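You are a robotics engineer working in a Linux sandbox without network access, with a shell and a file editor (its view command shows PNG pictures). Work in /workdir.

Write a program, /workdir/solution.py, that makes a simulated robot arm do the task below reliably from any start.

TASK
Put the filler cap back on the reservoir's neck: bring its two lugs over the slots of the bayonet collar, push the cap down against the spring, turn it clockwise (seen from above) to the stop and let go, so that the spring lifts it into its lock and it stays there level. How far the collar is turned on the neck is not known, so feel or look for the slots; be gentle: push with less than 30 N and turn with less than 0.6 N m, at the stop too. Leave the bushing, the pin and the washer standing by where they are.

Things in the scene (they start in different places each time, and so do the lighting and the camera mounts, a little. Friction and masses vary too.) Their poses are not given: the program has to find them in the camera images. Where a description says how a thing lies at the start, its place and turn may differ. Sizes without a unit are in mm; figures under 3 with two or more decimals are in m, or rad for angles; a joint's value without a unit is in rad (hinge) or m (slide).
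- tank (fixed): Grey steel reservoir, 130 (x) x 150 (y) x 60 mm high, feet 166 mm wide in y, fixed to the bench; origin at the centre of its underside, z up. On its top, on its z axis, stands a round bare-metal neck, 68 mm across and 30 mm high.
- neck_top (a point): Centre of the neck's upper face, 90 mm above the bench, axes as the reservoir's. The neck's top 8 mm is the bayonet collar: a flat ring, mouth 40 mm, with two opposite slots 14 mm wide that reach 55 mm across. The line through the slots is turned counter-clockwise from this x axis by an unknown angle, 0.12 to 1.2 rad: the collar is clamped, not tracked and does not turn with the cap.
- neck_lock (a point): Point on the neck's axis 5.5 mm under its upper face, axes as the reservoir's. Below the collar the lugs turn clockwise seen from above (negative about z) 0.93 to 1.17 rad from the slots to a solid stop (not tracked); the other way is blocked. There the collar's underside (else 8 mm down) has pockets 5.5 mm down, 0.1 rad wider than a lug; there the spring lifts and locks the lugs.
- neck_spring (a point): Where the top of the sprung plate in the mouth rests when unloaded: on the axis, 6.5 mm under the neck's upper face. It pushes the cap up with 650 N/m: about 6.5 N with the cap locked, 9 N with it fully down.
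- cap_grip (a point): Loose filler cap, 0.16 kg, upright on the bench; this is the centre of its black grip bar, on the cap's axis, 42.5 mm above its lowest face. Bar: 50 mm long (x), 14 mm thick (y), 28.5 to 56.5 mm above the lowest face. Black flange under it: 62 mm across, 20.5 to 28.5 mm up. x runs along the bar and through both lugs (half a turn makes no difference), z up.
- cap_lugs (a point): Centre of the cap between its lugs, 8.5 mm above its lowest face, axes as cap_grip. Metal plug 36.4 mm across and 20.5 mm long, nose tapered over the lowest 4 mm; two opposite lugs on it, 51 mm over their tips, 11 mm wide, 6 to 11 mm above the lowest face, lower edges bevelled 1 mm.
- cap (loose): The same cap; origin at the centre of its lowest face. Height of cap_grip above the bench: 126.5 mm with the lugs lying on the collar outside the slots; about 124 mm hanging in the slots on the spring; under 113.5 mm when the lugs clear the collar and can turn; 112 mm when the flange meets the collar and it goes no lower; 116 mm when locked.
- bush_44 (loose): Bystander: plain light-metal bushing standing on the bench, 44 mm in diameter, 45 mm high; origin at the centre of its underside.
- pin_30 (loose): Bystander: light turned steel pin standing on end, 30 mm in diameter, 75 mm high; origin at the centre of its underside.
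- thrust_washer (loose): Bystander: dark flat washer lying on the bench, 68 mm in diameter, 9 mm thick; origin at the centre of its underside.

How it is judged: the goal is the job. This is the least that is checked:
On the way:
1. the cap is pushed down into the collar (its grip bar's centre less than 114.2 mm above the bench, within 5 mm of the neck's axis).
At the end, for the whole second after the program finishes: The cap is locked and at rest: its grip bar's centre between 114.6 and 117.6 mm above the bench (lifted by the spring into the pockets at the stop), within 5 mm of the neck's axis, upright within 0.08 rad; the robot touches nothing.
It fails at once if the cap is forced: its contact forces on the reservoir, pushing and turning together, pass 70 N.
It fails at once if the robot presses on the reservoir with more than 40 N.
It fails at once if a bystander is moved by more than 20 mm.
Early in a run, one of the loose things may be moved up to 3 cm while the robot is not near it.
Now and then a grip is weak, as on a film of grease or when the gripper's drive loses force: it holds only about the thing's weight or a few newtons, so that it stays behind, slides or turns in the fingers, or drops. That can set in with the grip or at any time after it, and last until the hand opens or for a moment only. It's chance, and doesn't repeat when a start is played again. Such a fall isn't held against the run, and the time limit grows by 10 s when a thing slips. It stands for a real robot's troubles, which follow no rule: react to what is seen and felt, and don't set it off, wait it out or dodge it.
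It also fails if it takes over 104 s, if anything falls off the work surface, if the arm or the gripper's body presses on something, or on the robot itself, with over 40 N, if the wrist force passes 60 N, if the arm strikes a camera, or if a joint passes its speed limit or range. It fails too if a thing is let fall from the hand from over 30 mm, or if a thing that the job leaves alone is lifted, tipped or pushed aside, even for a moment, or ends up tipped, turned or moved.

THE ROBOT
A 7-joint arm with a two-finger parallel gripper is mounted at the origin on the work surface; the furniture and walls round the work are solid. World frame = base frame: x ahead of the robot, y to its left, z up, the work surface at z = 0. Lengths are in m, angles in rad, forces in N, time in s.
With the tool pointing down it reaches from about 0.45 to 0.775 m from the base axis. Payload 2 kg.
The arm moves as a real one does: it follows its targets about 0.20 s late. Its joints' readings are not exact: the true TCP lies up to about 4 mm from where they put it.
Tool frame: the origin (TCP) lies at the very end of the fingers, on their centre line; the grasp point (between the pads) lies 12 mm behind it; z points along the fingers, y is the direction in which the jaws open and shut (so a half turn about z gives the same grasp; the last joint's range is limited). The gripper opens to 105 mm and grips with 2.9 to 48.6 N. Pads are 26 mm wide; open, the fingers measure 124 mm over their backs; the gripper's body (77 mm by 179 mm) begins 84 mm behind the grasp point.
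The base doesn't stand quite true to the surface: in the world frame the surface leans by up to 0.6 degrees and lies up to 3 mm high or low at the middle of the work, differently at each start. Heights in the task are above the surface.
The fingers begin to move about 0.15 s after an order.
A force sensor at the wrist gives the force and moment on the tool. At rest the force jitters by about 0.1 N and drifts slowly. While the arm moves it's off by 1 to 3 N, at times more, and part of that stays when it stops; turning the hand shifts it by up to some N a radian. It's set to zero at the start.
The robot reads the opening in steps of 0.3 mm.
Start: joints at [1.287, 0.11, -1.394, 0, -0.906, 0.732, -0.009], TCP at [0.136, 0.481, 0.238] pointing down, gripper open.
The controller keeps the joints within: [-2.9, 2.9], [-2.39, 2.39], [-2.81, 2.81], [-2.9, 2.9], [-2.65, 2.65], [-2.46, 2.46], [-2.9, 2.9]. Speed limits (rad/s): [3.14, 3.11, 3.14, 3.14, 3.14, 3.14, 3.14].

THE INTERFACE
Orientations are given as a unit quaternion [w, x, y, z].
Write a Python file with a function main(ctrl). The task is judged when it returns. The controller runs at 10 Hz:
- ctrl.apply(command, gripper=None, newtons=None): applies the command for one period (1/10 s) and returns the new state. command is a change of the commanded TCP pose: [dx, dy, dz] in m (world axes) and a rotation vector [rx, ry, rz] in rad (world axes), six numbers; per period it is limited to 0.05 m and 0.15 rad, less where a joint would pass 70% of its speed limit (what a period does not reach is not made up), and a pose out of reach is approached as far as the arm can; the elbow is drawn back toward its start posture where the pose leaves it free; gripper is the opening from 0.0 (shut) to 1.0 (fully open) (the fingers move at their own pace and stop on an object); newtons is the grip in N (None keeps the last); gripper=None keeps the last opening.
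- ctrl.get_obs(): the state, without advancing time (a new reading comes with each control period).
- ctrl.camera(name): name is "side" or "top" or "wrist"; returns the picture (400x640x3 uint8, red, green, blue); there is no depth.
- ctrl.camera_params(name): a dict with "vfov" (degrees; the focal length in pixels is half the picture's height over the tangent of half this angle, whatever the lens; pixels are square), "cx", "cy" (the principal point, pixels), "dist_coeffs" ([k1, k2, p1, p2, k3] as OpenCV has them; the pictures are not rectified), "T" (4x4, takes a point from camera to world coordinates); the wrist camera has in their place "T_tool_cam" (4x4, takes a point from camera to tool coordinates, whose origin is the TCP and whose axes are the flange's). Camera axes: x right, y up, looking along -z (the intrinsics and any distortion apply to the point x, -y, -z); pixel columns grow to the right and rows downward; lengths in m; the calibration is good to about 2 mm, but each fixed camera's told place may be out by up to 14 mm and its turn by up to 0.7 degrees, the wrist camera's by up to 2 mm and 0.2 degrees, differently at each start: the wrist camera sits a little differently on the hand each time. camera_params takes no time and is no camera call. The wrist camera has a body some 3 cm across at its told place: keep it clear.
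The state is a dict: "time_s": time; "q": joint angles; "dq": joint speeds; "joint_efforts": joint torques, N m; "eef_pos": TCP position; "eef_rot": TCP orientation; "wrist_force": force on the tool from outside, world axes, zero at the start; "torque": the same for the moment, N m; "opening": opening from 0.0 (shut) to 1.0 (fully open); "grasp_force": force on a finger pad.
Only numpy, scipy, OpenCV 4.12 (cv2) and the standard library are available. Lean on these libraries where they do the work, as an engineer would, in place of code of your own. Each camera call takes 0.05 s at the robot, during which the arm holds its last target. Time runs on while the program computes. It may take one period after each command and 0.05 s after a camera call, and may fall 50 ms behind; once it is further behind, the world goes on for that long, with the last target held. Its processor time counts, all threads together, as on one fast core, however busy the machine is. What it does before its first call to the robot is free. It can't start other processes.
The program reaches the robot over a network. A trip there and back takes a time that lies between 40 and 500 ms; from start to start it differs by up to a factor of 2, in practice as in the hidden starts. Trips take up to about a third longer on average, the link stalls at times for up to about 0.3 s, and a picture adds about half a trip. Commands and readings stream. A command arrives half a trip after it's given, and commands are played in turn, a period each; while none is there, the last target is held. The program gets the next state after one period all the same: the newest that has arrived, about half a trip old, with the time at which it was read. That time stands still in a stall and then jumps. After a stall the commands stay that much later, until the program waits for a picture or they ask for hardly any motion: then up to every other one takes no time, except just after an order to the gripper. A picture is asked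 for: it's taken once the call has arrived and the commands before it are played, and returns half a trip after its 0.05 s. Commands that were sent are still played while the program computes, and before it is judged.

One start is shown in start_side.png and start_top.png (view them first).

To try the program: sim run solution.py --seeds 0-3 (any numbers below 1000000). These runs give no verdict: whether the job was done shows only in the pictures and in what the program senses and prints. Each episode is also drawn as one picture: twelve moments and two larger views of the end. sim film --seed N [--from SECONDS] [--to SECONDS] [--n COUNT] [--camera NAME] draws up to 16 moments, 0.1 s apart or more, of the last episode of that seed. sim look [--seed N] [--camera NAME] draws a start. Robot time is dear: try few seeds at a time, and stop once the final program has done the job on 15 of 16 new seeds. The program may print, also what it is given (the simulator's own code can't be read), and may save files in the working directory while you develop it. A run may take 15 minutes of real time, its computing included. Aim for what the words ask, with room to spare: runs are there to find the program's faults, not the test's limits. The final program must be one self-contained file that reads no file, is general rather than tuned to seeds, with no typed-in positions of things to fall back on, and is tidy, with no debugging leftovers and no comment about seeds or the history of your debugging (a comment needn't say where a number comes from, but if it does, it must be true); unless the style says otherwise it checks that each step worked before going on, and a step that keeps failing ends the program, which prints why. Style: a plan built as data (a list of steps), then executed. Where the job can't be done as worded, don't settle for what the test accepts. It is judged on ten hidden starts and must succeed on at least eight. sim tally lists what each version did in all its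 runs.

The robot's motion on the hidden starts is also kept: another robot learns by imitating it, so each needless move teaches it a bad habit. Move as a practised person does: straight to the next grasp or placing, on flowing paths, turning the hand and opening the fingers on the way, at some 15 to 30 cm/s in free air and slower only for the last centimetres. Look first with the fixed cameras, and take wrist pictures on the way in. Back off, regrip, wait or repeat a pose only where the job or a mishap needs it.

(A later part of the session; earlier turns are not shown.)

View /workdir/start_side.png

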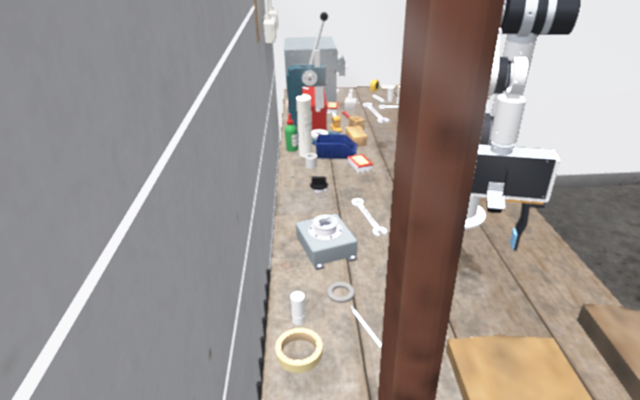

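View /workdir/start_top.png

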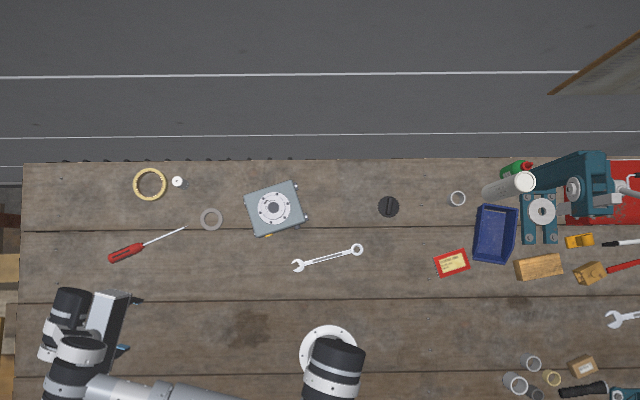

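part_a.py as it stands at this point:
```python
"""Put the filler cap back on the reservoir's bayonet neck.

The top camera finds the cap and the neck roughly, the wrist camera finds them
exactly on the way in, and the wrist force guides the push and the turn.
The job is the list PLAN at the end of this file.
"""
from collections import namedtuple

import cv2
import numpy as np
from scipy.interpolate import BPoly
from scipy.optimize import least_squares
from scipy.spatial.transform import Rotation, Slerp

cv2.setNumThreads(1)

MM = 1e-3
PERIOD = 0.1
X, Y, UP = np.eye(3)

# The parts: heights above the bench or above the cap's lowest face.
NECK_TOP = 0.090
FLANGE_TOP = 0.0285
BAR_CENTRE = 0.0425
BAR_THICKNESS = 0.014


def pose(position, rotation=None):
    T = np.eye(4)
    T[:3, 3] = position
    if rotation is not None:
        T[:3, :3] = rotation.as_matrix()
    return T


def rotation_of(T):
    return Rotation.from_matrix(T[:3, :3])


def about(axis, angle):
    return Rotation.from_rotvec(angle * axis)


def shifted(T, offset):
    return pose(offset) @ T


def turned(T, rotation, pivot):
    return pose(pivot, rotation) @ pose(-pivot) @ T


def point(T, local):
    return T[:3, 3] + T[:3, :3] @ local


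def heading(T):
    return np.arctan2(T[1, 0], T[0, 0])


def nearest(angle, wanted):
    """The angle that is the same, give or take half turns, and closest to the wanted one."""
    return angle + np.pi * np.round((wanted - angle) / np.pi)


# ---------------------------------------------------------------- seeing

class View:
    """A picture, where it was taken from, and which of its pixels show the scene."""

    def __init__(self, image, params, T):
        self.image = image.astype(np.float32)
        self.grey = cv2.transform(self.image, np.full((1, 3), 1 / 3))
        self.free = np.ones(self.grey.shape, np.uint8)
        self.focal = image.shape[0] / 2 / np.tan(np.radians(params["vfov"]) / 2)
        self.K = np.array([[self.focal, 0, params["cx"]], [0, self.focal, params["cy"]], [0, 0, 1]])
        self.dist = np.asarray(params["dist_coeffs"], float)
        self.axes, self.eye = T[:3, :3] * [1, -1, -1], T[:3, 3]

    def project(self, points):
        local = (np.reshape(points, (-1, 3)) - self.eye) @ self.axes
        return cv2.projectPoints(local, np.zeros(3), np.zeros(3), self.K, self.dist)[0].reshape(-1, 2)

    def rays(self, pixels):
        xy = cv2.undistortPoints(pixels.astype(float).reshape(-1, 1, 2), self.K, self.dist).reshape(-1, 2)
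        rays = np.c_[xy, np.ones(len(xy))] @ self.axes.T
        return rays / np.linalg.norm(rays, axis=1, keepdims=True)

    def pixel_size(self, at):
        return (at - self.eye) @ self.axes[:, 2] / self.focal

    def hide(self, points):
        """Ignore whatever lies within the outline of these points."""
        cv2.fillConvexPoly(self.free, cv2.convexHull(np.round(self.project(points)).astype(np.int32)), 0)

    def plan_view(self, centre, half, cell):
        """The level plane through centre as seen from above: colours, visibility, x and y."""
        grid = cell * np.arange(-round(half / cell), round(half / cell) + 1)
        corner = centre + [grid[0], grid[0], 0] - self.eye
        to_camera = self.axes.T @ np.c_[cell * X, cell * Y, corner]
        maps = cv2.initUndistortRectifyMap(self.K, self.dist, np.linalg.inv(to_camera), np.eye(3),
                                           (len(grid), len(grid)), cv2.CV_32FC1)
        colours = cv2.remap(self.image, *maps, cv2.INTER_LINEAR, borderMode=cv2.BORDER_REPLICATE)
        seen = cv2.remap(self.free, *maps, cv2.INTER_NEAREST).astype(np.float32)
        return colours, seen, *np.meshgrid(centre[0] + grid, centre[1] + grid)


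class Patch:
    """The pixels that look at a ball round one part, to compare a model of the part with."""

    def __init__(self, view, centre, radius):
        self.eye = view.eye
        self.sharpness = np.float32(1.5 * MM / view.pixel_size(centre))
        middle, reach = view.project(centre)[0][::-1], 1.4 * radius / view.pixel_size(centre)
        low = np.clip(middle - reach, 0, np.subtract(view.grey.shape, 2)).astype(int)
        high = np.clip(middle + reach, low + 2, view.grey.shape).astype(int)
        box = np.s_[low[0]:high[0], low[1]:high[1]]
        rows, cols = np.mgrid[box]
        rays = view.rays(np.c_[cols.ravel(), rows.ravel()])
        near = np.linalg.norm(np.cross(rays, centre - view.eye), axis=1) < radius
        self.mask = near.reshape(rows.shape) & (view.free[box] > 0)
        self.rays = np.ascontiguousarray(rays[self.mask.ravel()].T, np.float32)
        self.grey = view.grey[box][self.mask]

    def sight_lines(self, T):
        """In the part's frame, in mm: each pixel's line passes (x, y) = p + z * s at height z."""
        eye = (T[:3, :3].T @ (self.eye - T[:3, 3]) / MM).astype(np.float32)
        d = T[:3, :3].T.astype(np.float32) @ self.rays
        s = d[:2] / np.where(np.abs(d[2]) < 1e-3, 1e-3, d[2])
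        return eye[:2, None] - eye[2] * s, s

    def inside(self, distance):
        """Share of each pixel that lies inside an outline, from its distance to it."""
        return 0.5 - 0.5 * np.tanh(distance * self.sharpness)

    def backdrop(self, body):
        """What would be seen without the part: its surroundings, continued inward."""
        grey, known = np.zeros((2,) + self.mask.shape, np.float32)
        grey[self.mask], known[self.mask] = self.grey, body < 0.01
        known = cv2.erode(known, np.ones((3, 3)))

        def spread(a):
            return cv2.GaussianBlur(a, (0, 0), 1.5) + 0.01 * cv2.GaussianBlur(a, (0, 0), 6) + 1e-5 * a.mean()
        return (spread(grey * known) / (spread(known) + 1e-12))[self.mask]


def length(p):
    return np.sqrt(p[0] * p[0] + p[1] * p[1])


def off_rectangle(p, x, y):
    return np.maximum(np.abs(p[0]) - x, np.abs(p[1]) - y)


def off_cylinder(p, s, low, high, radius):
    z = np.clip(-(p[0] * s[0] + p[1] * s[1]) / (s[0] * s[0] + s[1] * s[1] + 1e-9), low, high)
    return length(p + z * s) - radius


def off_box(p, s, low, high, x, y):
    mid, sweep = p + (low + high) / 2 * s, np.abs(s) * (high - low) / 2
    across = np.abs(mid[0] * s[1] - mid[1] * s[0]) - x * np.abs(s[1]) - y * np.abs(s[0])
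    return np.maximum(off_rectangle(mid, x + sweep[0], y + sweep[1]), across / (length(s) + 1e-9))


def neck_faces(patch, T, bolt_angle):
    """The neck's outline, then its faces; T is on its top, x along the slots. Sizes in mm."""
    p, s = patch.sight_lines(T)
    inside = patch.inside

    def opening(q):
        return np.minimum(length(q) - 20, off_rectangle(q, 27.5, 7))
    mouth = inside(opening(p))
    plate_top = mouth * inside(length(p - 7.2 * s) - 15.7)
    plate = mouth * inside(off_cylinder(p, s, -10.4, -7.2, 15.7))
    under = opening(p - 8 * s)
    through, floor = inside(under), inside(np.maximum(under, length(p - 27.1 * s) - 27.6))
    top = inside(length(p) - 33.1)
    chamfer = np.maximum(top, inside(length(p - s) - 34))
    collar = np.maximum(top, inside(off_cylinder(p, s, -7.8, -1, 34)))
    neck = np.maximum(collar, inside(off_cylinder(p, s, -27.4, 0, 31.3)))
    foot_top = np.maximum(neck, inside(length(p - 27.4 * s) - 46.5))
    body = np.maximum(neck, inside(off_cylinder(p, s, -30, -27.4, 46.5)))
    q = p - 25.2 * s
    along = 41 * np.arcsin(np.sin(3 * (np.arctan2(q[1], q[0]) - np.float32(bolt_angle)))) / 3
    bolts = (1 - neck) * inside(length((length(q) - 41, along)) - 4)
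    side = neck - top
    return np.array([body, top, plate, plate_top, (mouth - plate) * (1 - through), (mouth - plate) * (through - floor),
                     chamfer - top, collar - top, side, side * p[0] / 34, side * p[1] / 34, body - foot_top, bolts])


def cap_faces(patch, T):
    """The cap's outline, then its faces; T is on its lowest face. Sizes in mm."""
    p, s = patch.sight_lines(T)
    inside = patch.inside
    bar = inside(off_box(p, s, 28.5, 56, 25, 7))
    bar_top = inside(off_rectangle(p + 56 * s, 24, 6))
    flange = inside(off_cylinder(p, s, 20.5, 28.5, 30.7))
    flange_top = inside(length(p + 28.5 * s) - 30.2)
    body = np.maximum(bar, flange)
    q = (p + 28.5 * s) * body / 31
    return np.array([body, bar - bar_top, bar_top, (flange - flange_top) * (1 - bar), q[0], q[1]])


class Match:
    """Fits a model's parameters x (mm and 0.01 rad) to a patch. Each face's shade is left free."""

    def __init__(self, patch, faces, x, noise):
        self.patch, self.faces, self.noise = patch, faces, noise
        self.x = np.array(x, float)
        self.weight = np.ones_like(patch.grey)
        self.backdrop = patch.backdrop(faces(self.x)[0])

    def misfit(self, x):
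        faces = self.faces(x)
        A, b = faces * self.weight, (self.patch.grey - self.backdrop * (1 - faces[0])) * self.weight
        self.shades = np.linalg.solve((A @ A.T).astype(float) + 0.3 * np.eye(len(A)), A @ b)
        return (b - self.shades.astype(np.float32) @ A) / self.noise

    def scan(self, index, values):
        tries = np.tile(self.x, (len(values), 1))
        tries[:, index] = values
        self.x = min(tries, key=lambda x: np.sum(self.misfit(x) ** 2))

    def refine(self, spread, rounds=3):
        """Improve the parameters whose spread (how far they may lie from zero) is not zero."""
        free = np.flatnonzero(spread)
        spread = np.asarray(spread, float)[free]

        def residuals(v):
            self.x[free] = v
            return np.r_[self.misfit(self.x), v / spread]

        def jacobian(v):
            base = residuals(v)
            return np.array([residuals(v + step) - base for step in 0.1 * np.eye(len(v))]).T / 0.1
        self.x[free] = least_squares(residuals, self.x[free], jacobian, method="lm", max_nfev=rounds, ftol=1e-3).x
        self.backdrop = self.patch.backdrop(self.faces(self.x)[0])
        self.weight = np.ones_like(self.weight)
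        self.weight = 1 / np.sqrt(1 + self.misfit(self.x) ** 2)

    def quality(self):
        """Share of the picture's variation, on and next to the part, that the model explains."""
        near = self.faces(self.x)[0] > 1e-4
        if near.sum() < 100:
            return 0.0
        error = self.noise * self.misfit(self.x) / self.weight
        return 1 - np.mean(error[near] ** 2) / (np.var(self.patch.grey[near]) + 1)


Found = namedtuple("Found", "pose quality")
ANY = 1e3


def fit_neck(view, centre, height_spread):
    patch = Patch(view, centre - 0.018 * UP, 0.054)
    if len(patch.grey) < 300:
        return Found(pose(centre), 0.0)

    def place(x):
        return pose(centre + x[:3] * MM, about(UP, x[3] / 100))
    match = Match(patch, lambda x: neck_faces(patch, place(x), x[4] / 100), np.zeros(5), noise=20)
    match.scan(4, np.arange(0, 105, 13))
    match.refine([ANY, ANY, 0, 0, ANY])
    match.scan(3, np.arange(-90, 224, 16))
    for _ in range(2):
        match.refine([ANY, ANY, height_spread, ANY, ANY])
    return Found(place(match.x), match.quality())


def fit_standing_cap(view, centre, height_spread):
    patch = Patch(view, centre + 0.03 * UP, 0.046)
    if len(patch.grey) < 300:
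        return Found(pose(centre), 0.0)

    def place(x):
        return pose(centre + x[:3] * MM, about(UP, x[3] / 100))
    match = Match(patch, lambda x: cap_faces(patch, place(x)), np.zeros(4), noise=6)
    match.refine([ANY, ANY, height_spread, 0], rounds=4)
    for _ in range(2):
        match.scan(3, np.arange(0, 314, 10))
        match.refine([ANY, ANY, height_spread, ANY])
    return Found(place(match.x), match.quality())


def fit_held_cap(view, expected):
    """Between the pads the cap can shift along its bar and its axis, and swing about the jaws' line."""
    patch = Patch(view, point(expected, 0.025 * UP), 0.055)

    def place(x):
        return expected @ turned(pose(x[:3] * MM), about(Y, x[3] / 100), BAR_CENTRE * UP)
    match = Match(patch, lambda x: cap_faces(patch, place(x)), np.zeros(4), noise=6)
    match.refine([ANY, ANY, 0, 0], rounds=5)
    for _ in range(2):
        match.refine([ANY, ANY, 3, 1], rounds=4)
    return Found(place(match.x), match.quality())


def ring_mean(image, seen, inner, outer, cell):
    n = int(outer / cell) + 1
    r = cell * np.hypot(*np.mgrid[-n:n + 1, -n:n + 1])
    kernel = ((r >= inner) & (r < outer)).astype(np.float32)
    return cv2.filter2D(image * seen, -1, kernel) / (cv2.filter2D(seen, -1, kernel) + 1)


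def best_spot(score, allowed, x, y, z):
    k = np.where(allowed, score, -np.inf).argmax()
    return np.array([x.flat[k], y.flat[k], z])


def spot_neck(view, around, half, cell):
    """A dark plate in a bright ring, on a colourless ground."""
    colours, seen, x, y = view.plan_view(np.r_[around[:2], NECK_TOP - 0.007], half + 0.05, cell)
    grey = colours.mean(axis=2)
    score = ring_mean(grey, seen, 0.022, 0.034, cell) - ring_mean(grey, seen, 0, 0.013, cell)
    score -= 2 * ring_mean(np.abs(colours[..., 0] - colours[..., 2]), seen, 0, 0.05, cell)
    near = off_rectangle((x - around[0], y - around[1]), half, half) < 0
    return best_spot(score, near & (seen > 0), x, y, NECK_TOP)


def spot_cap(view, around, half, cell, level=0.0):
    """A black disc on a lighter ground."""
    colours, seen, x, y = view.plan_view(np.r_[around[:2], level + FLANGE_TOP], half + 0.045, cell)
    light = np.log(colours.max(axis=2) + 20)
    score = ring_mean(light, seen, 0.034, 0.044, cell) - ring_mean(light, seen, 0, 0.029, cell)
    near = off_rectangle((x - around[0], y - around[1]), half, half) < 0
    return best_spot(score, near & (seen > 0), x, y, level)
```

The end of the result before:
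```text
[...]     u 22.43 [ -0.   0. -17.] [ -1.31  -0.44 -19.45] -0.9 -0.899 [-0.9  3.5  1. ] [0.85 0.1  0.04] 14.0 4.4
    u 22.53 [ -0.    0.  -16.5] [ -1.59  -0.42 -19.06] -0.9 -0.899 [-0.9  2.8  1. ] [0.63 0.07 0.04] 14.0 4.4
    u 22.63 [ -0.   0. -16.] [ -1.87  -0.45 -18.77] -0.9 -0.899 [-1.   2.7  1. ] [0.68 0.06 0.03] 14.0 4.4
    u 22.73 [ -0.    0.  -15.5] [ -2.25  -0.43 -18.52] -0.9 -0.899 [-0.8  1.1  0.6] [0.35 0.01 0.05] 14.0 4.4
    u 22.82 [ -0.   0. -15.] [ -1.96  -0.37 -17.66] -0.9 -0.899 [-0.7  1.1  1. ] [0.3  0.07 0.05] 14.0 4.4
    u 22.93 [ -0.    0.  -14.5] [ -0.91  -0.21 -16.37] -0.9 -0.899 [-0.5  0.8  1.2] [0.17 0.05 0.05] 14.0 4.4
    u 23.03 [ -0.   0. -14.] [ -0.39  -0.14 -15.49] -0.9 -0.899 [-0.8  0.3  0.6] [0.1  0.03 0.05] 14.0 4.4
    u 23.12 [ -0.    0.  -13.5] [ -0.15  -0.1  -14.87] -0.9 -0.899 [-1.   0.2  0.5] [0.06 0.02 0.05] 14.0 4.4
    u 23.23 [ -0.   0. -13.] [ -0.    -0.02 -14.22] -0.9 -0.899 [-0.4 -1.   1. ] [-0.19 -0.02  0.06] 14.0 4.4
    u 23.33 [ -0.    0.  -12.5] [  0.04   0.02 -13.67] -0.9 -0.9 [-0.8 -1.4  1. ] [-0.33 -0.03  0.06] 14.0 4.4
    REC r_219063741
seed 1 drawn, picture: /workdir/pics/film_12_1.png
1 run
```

```bash
cd /workdir; cat > sh.py <<'E'
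import pickle,sys,cv2,numpy as np
d=pickle.load(open('d/%s.pkl'%sys.argv[1],'rb'))
t=[(255*(p[1]/255.)**0.7).astype('u1') for p in d['P'] if p[0]=='wrist' or len(sys.argv)>2]
t=[cv2.resize(i,None,fx=1.5,fy=1.5,interpolation=cv2.INTER_CUBIC) for i in t][:8]
if len(t)%2: t.append(t[0]*0)
cv2.imwrite('d/o.png',np.vstack([np.hstack(t[i:i+2]) for i in range(0,len(t),2)])[...,::-1])
E
python sh.py r_219063741
```

View /workdir/d/o.png

View /workdir/pics/film_12_1.png

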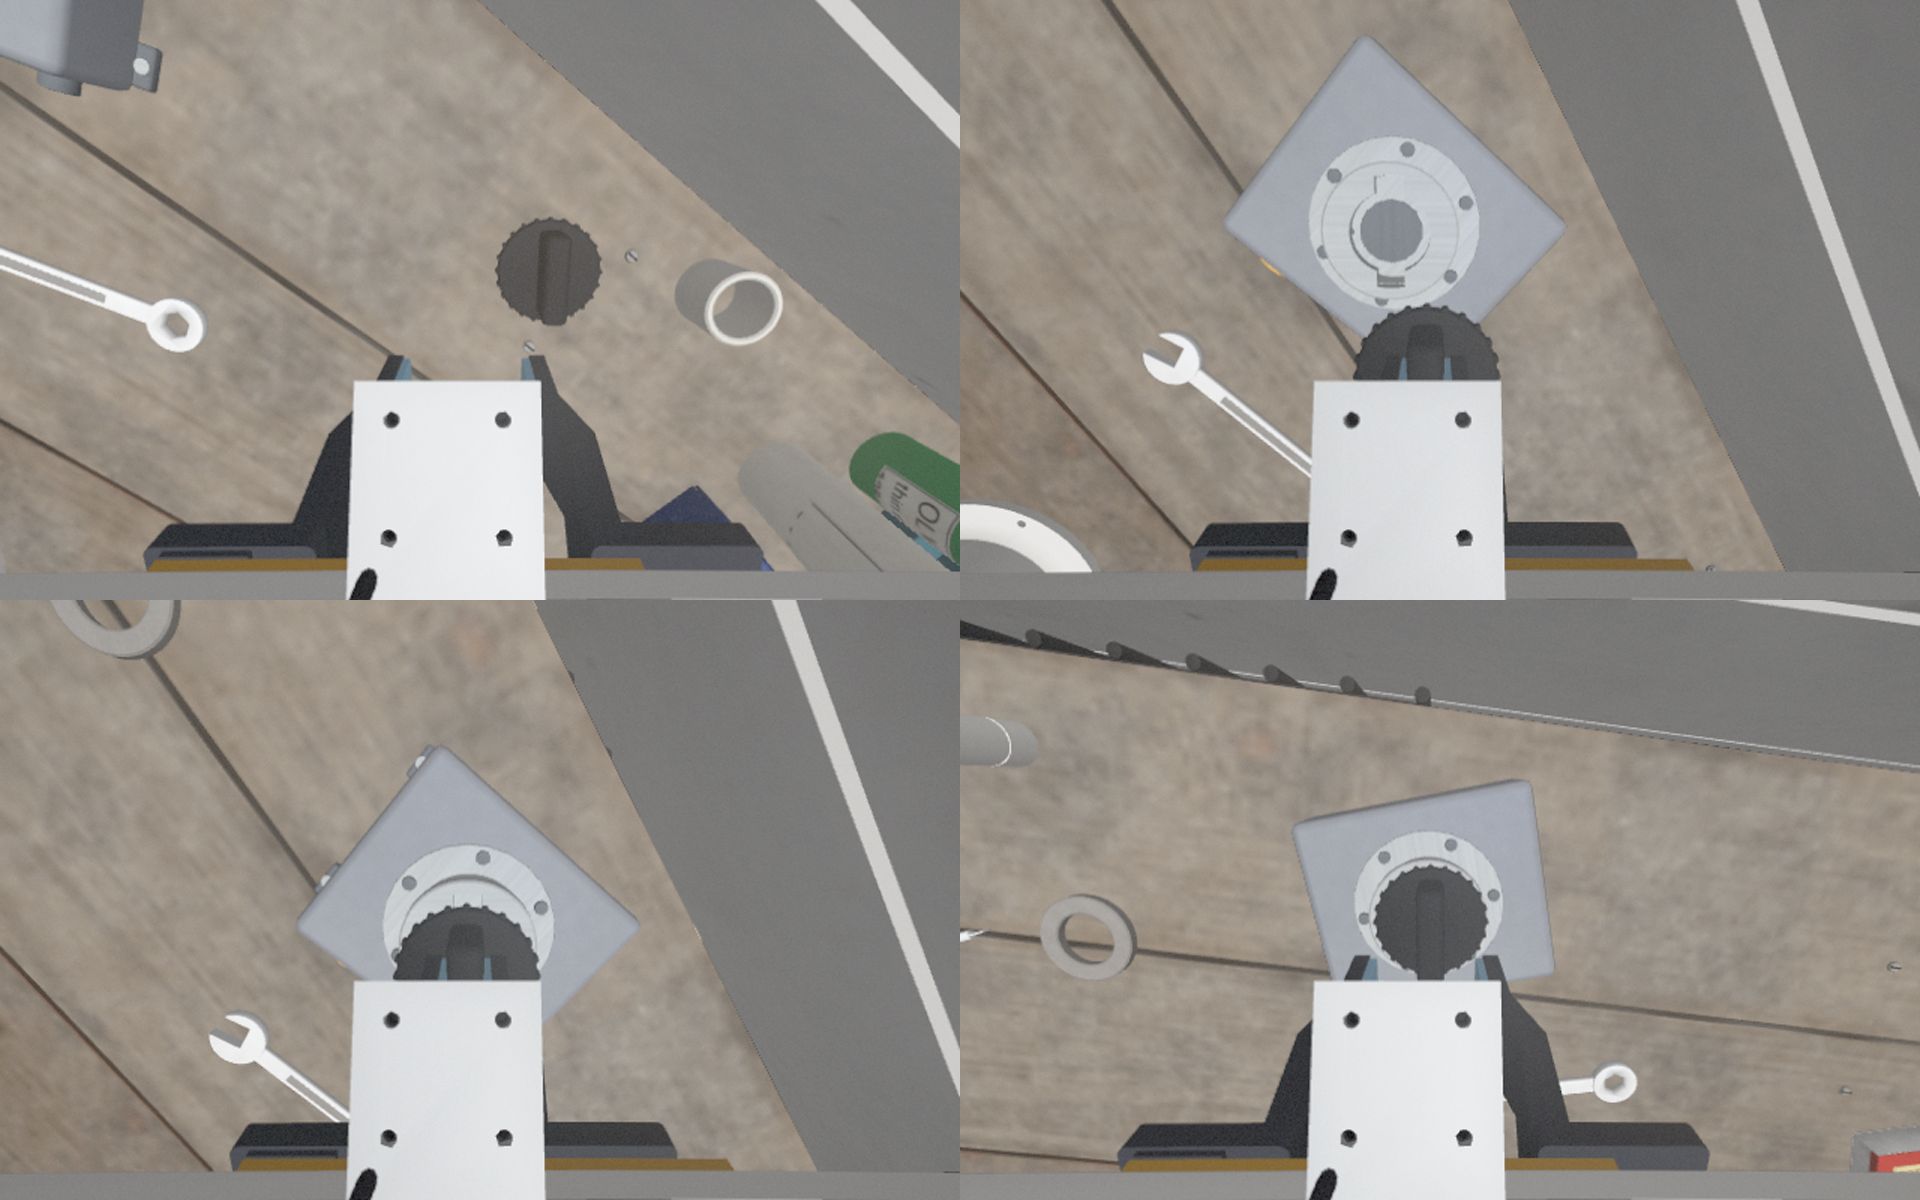

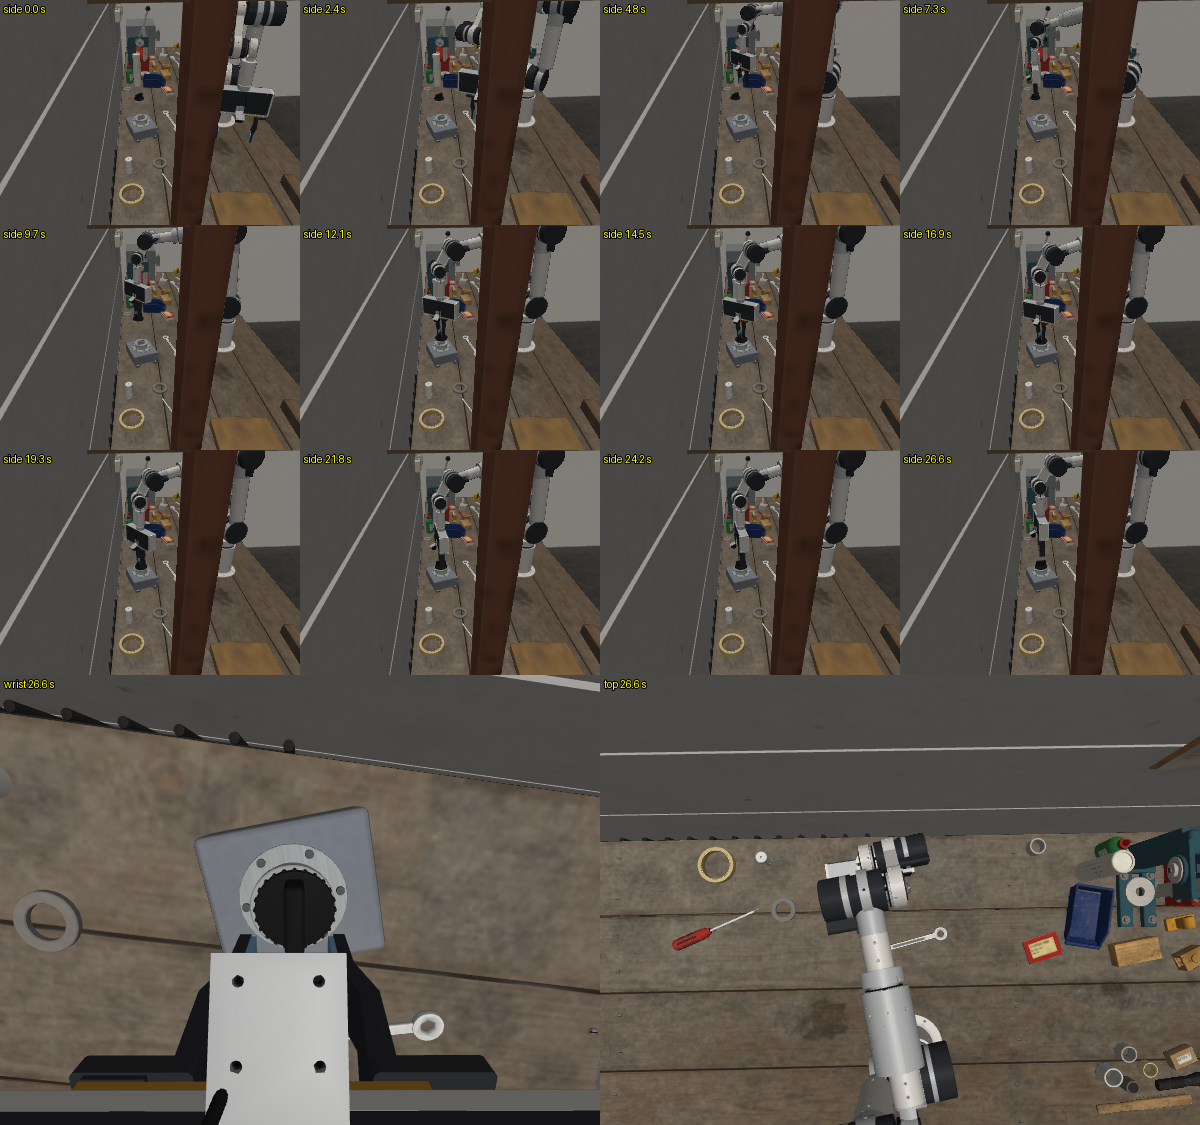

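```bash
cd /workdir; cat > off.py <<'E'
import pickle,sys,time
exec(open('part_a.py').read())
np.set_printoptions(precision=2,suppress=True,linewidth=160)
SH=[]
_q=Match.quality
def q(self):
    p=self.patch; r=self.noise*self.misfit(self.x)/self.weight
    a=np.zeros(p.mask.shape,'f4');c=a.copy(); a[p.mask]=p.grey; c[p.mask]=128+4*r
    SH.append(np.vstack([cv2.resize(i,(310,310)) for i in (255*(a/255)**.6,c)]).clip(0,255).astype('u1')); return _q(self)
Match.quality=q
def save():
    S=SH+[SH[0]*0]*(-len(SH)%6); cv2.imwrite('d/o.png',np.vstack([np.hstack(S[i:i+6]) for i in range(0,len(S),6)]))
def tool(o): return pose(o["eef_pos"], Rotation.from_quat(o["eef_rot"], scalar_first=True))
def wv(im,p,o):
    T=tool(o); v=View(im,p,T@p['T_tool_cam']); v.free[250:,232:385]=0; v.free[345:]=0
    g=o['opening']*.105/2
    for sg in (-1,1):
        v.hide([point(T,np.array([x,sg*y,z])) for x in (-.015,.015) for y,z in ((g-.002,0),(g+.012,0),(g-.002,-.03),(g+.03,-.07))])
    return v
def pr(tag,f,*a): print(tag,f.pose[:3,3]*1e3,round(heading(f.pose)%np.pi,3),round(f.quality,3),*a)
E
cat > v.py <<'E'
exec(open('off.py').read())
d=pickle.load(open('d/r_219063741.pkl','rb')); P=d['P']
top=View(P[0][1],P[0][2],P[0][2]['T']); W=np.array([.5,0,0])
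pr('n',fit_neck(top,spot_neck(top,W,.3,.002),0))
v=wv(*P[1][1:4]); s=spot_cap(v,np.array([.448,-.223,0]),.05,.001); print(s*1e3); pr('c',fit_standing_cap(v,s,4))
G=pose((FLANGE_TOP+.005)*UP,about(Y,np.pi))
for k in (2,3):
    v=wv(*P[k][1:4]); h=fit_held_cap(v,tool(P[k][3])@np.linalg.inv(G)); print((np.linalg.inv(h.pose)@tool(P[k][3]))[:3,3]*1e3)
    v.hide([point(h.pose,np.array([.034*np.cos(a),.034*np.sin(a),z])) for a in np.arange(0,6.3,.3) for z in (.02,.03)])
    pr('n',fit_neck(v,np.array([.451,.0865,.09]),4))
v=wv(*P[4][1:4]);pr('c',fit_standing_cap(v,np.array([.451,.0865,.075]),10))
save()
E
python v.py
```

View /workdir/d/o.png

```text
n [441.64 104.73  90.  ] 1.02 -6.161
[ 478. -254.    0.]
c [ 479.53 -253.79    2.7 ] 3.125 0.868
[-0.57 -2.08 31.99]
n [451.45  86.51  88.98] 1.014 0.971
[-0.67 -2.28 32.87]
n [450.62  86.54  88.81] 0.714 0.966
c [453.27  87.21  71.91] 0.116 0.859
```

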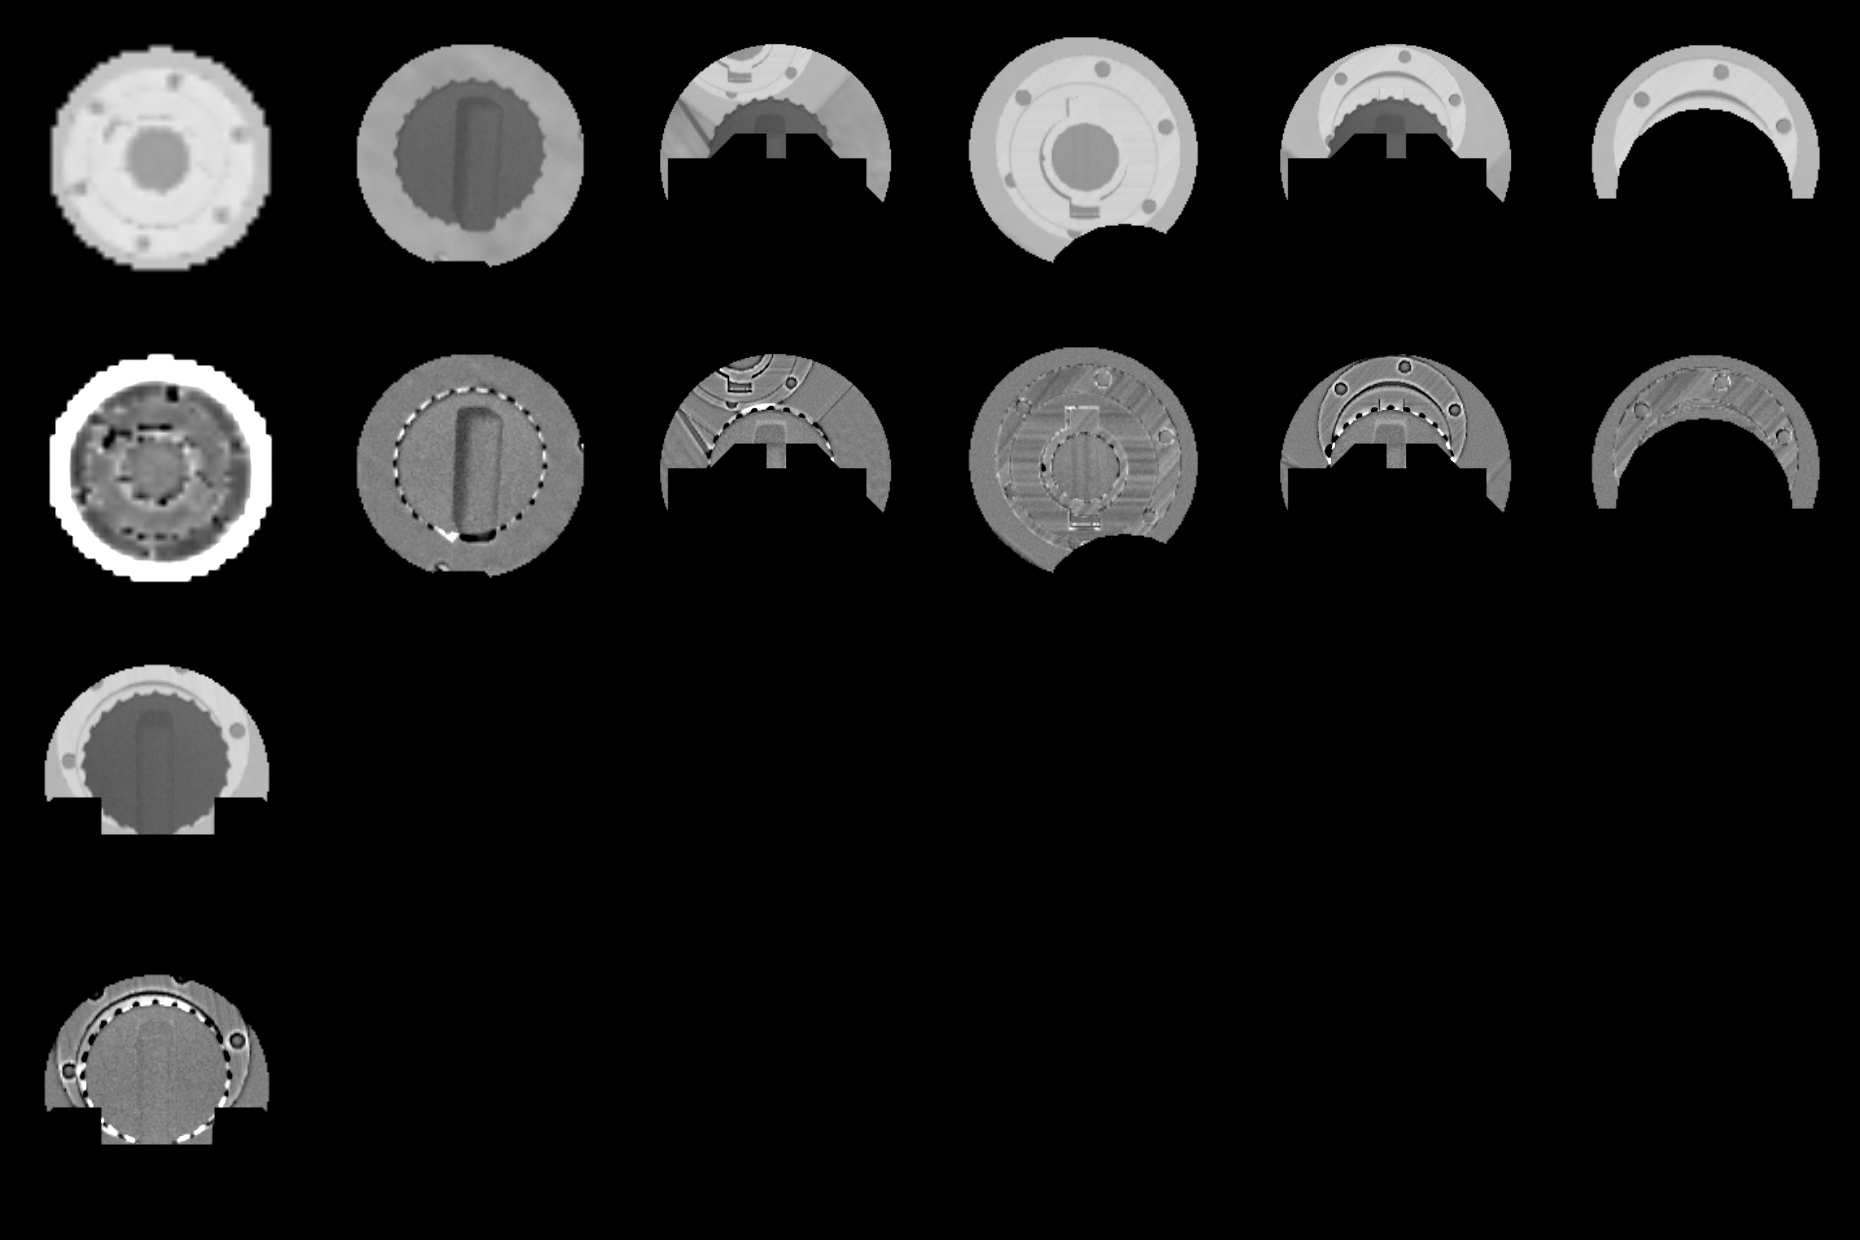

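```bash
cd /workdir; cat > v.py <<'E'
exec(open('off.py').read())
import glob
d=pickle.load(open('d/r_219063741.pkl','rb')); P=d['P']
e=pickle.load(open(sorted(glob.glob('d/p1_*'))[0],'rb')); Q={p[0]:p for p in e['P']}
g=lambda i:cv2.resize((255*(i/255)**.5).astype('u1'),(900,600),interpolation=cv2.INTER_CUBIC)
cv2.imwrite('d/o.png',np.vstack([np.hstack([g(P[2][1][180:280,240:390]),g(P[3][1][180:280,240:390])]),np.hstack([g(Q['c1'][1][100:200,235:385]),g(P[1][1][130:230,290:440])])])[...,::-1])
E
python v.py
```

View /workdir/d/o.png

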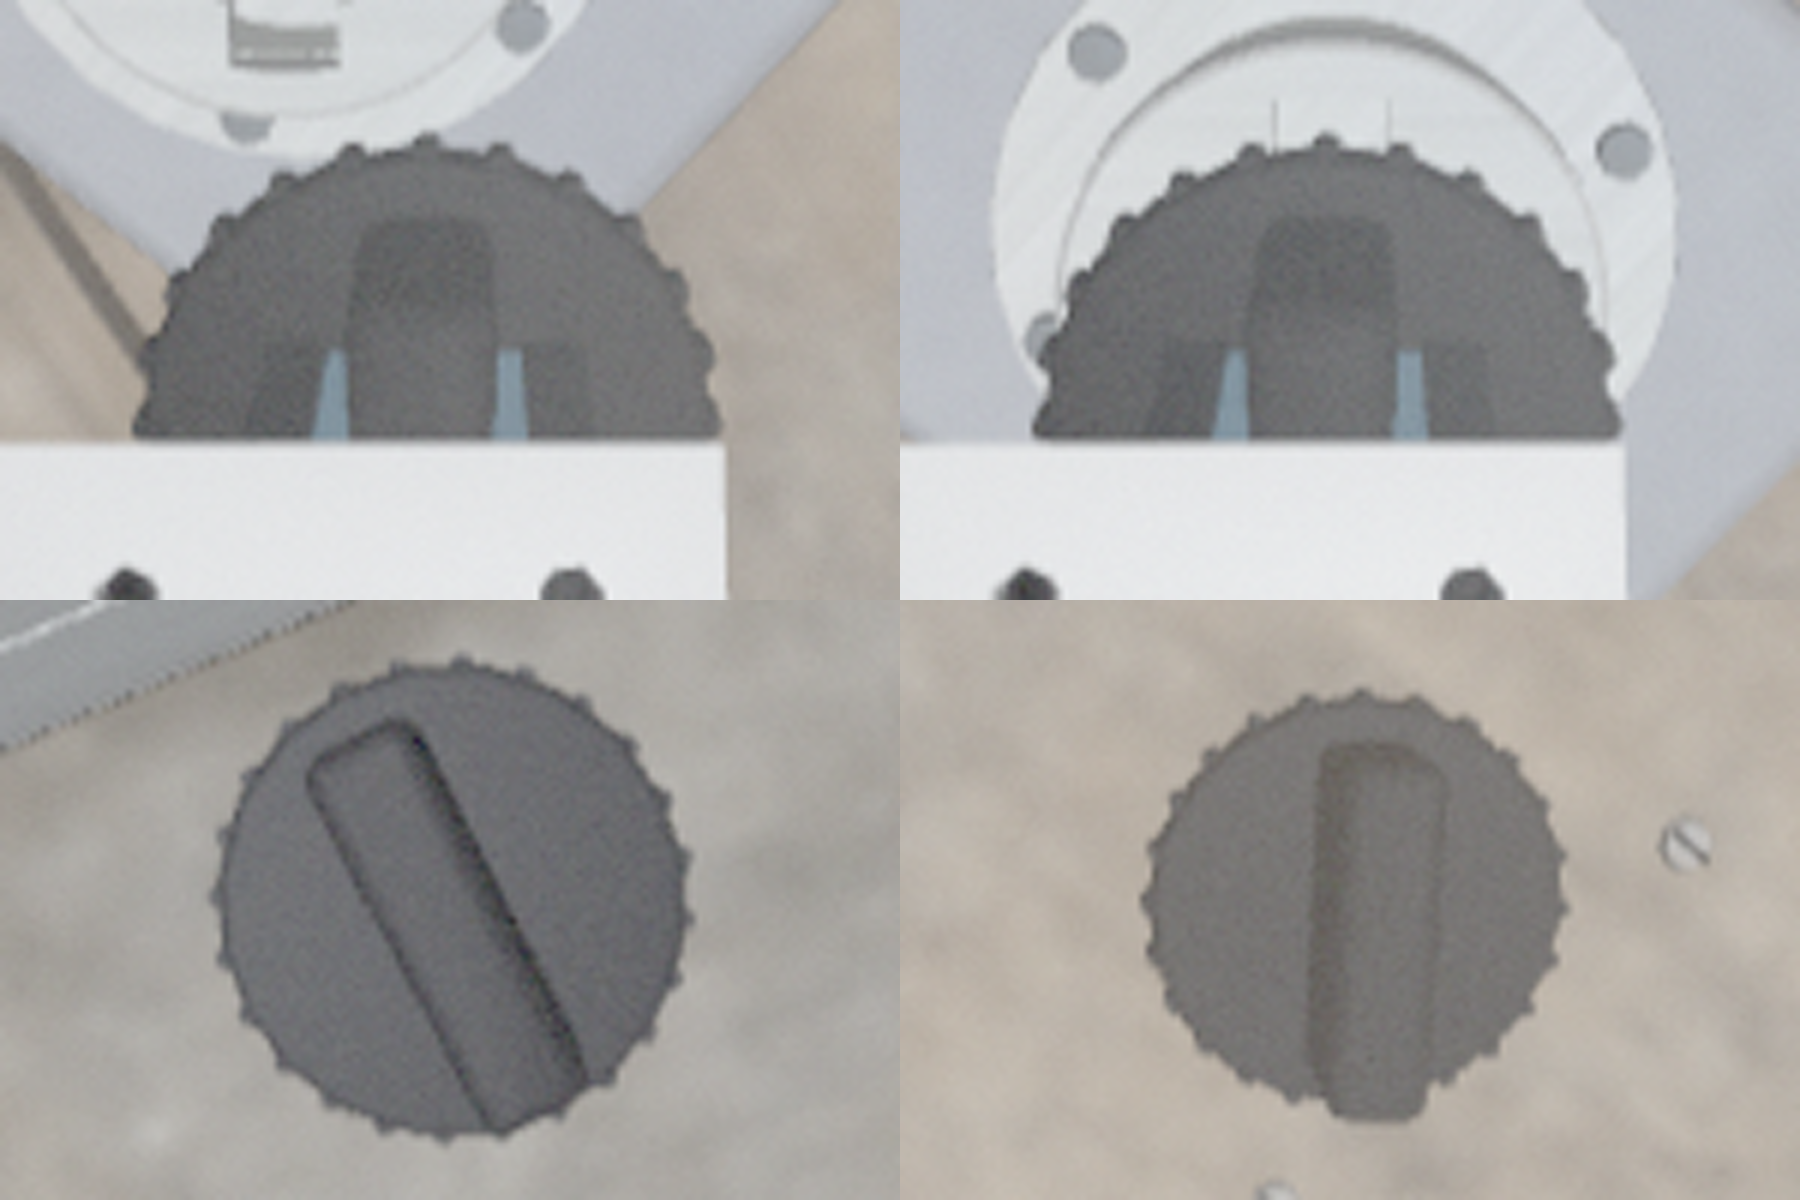

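```bash
cd /workdir; python - <<'E'
s=open('part_a.py').read()
a=s.index('    bar = inside(off_box(p, s, 28.5'); b=s.index('class Match')
s=s[:a]+'''    bar = inside(off_box(p, s, 28.5, C[0], C[1], C[2]))
    bar_top = inside(off_rectangle(p + 56.5 * s, C[3], C[4]))
    q = p + 24.5 * s
    pitch = np.float32(2 * np.pi / 24)
    angle = pitch * np.round(np.arctan2(q[1], q[0]) / pitch)
    rib = off_cylinder(p - C[5] * np.array([np.cos(angle), np.sin(angle)]), s, 24.5-C[6], 24.5+C[6], C[7])
    flange = inside(np.minimum(off_cylinder(p, s, 24.5-C[8], 24.5+C[8], C[9]), rib))
    flange_top = inside(length(p + 28.5 * s) - C[10])
    body = np.maximum(bar, flange)
    q = q * body / 31
    return np.array([body, bar - bar_top, bar_top, (flange - flange_top) * (1 - bar), q[0], q[1]])


C=[55.5,25,7,23.5,5.5,30.5,3,1.3,3.5,30.3,29.5]
'''+s[b:]
s=s.replace('''        tries[:, index] = values
''','''        tries[:, index] = values
        self.weight = np.ones_like(self.weight)
''')
s=s.replace("        self.sharpness =","        radius += 4 * view.pixel_size(centre)\n        self.sharpness =").replace("UP, 0.054)","UP, 0.052)").replace("UP, 0.046)","UP, 0.042)").replace("UP), 0.055)","UP), 0.05)")
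open('part_a.py','w').write(s)
s=open('off.py').read()
s=s.replace("v.free[250:,232:385]=0","v.free[247:,220:390]=0")
s=s.replace("v.hide([point(T,np.array([x,sg*y,z])) for x in (-.015,.015) for y,z in ((g-.002,0),(g+.012,0),(g-.002,-.03),(g+.03,-.07))])","for o_ in (((-.003,0),(.009,0),(-.003,-.03),(.014,-.03)),((-.003,-.03),(.014,-.03),(-.003,-.08),(.025,-.05),(.03,-.08))): v.hide([point(T,np.array([x,sg*(g+y),z])) for x in (-.013,.013) for y,z in o_])")
open('off.py','w').write(s)
E
cat > v.py <<'E'
exec(open('off.py').read())
import glob
V=[]
for i,f in enumerate(sorted(glob.glob('d/p1_*'))):
    d=pickle.load(open(f,'rb')); P={p[0]:p for p in d['P']}
    for t in ('n2','c0','c1','w'):
        if (i,t)==(2,'n2'): continue
        v=wv(P[t][1],d['wp'],P[t][2]); s=spot_cap(v,np.r_[d['k'],0],.045,.001); t0=time.process_time(); c=fit_standing_cap(v,s,4); pr((i,t),c,time.process_time()-t0); V.append((i,v,c.pose))
save()
M=[]
for i,v,T in V:
    pa=Patch(v,T[:3,3]+.03*UP,.042); M.append(Match(pa,lambda x,pa=pa,T=T:cap_faces(pa,pose(T[:3,3]+x[:3]*MM,about(UP,heading(T)+x[3]/100))),np.zeros(4),6))
n=len(C); zs=[3.3,-1.1,-.6]
def f(X):
    C[:]=X[:n].tolist()
    return np.concatenate([m.misfit(np.r_[X[n+3+3*j:n+5+3*j],X[n+V[j][0]]-V[j][2][2,3]*1e3,X[n+5+3*j]]) for j,m in enumerate(M)])
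X_=np.r_[C,zs,np.zeros(3*len(M))]
X_=least_squares(f,X_,lambda X:(lambda r:np.array([(f(X+.05*e)-r)/.05 for e in np.eye(len(X))]).T)(f(X)),loss='soft_l1',max_nfev=20).x
print(X_[:n+3])
E
OMP_NUM_THREADS=1 python v.py
```

View /workdir/d/o.png

```text
(0, 'n2') [ 530.14 -103.93    0.74] 0.079 0.956 0.163148285
(0, 'c0') [ 531.82 -105.81    2.54] 0.08 0.966 0.12075459399999999
(0, 'c1') [ 532.56 -104.17    2.89] 0.082 0.941 0.15442819899999993
(0, 'w') [ 533.45 -103.18   15.32] 0.076 0.96 0.08287749499999997
(1, 'n2') [479.06 -96.59  -1.9 ] 2.57 0.951 0.114835209
(1, 'c0') [482.13 -99.2   -0.59] 2.293 0.954 0.11199978700000002
(1, 'c1') [482.35 -97.2   -0.87] 2.811 0.868 0.12010462100000008
(1, 'w') [483.74 -98.16   4.71] 2.563 0.958 0.0742102
(2, 'c0') [ 479.22 -254.58    2.09] 2.992 0.929 0.1086862110000002
(2, 'c1') [ 481.92 -253.09    1.38] 0.898 0.949 0.15012423200000002
(2, 'w') [ 484.97 -251.39   20.89] 1.688 0.969 0.07475958099999991
[54.84 24.45  6.77 23.28  5.54 29.91  2.19  1.94  2.23 30.69 29.51  1.62 -1.84  0.15]
```

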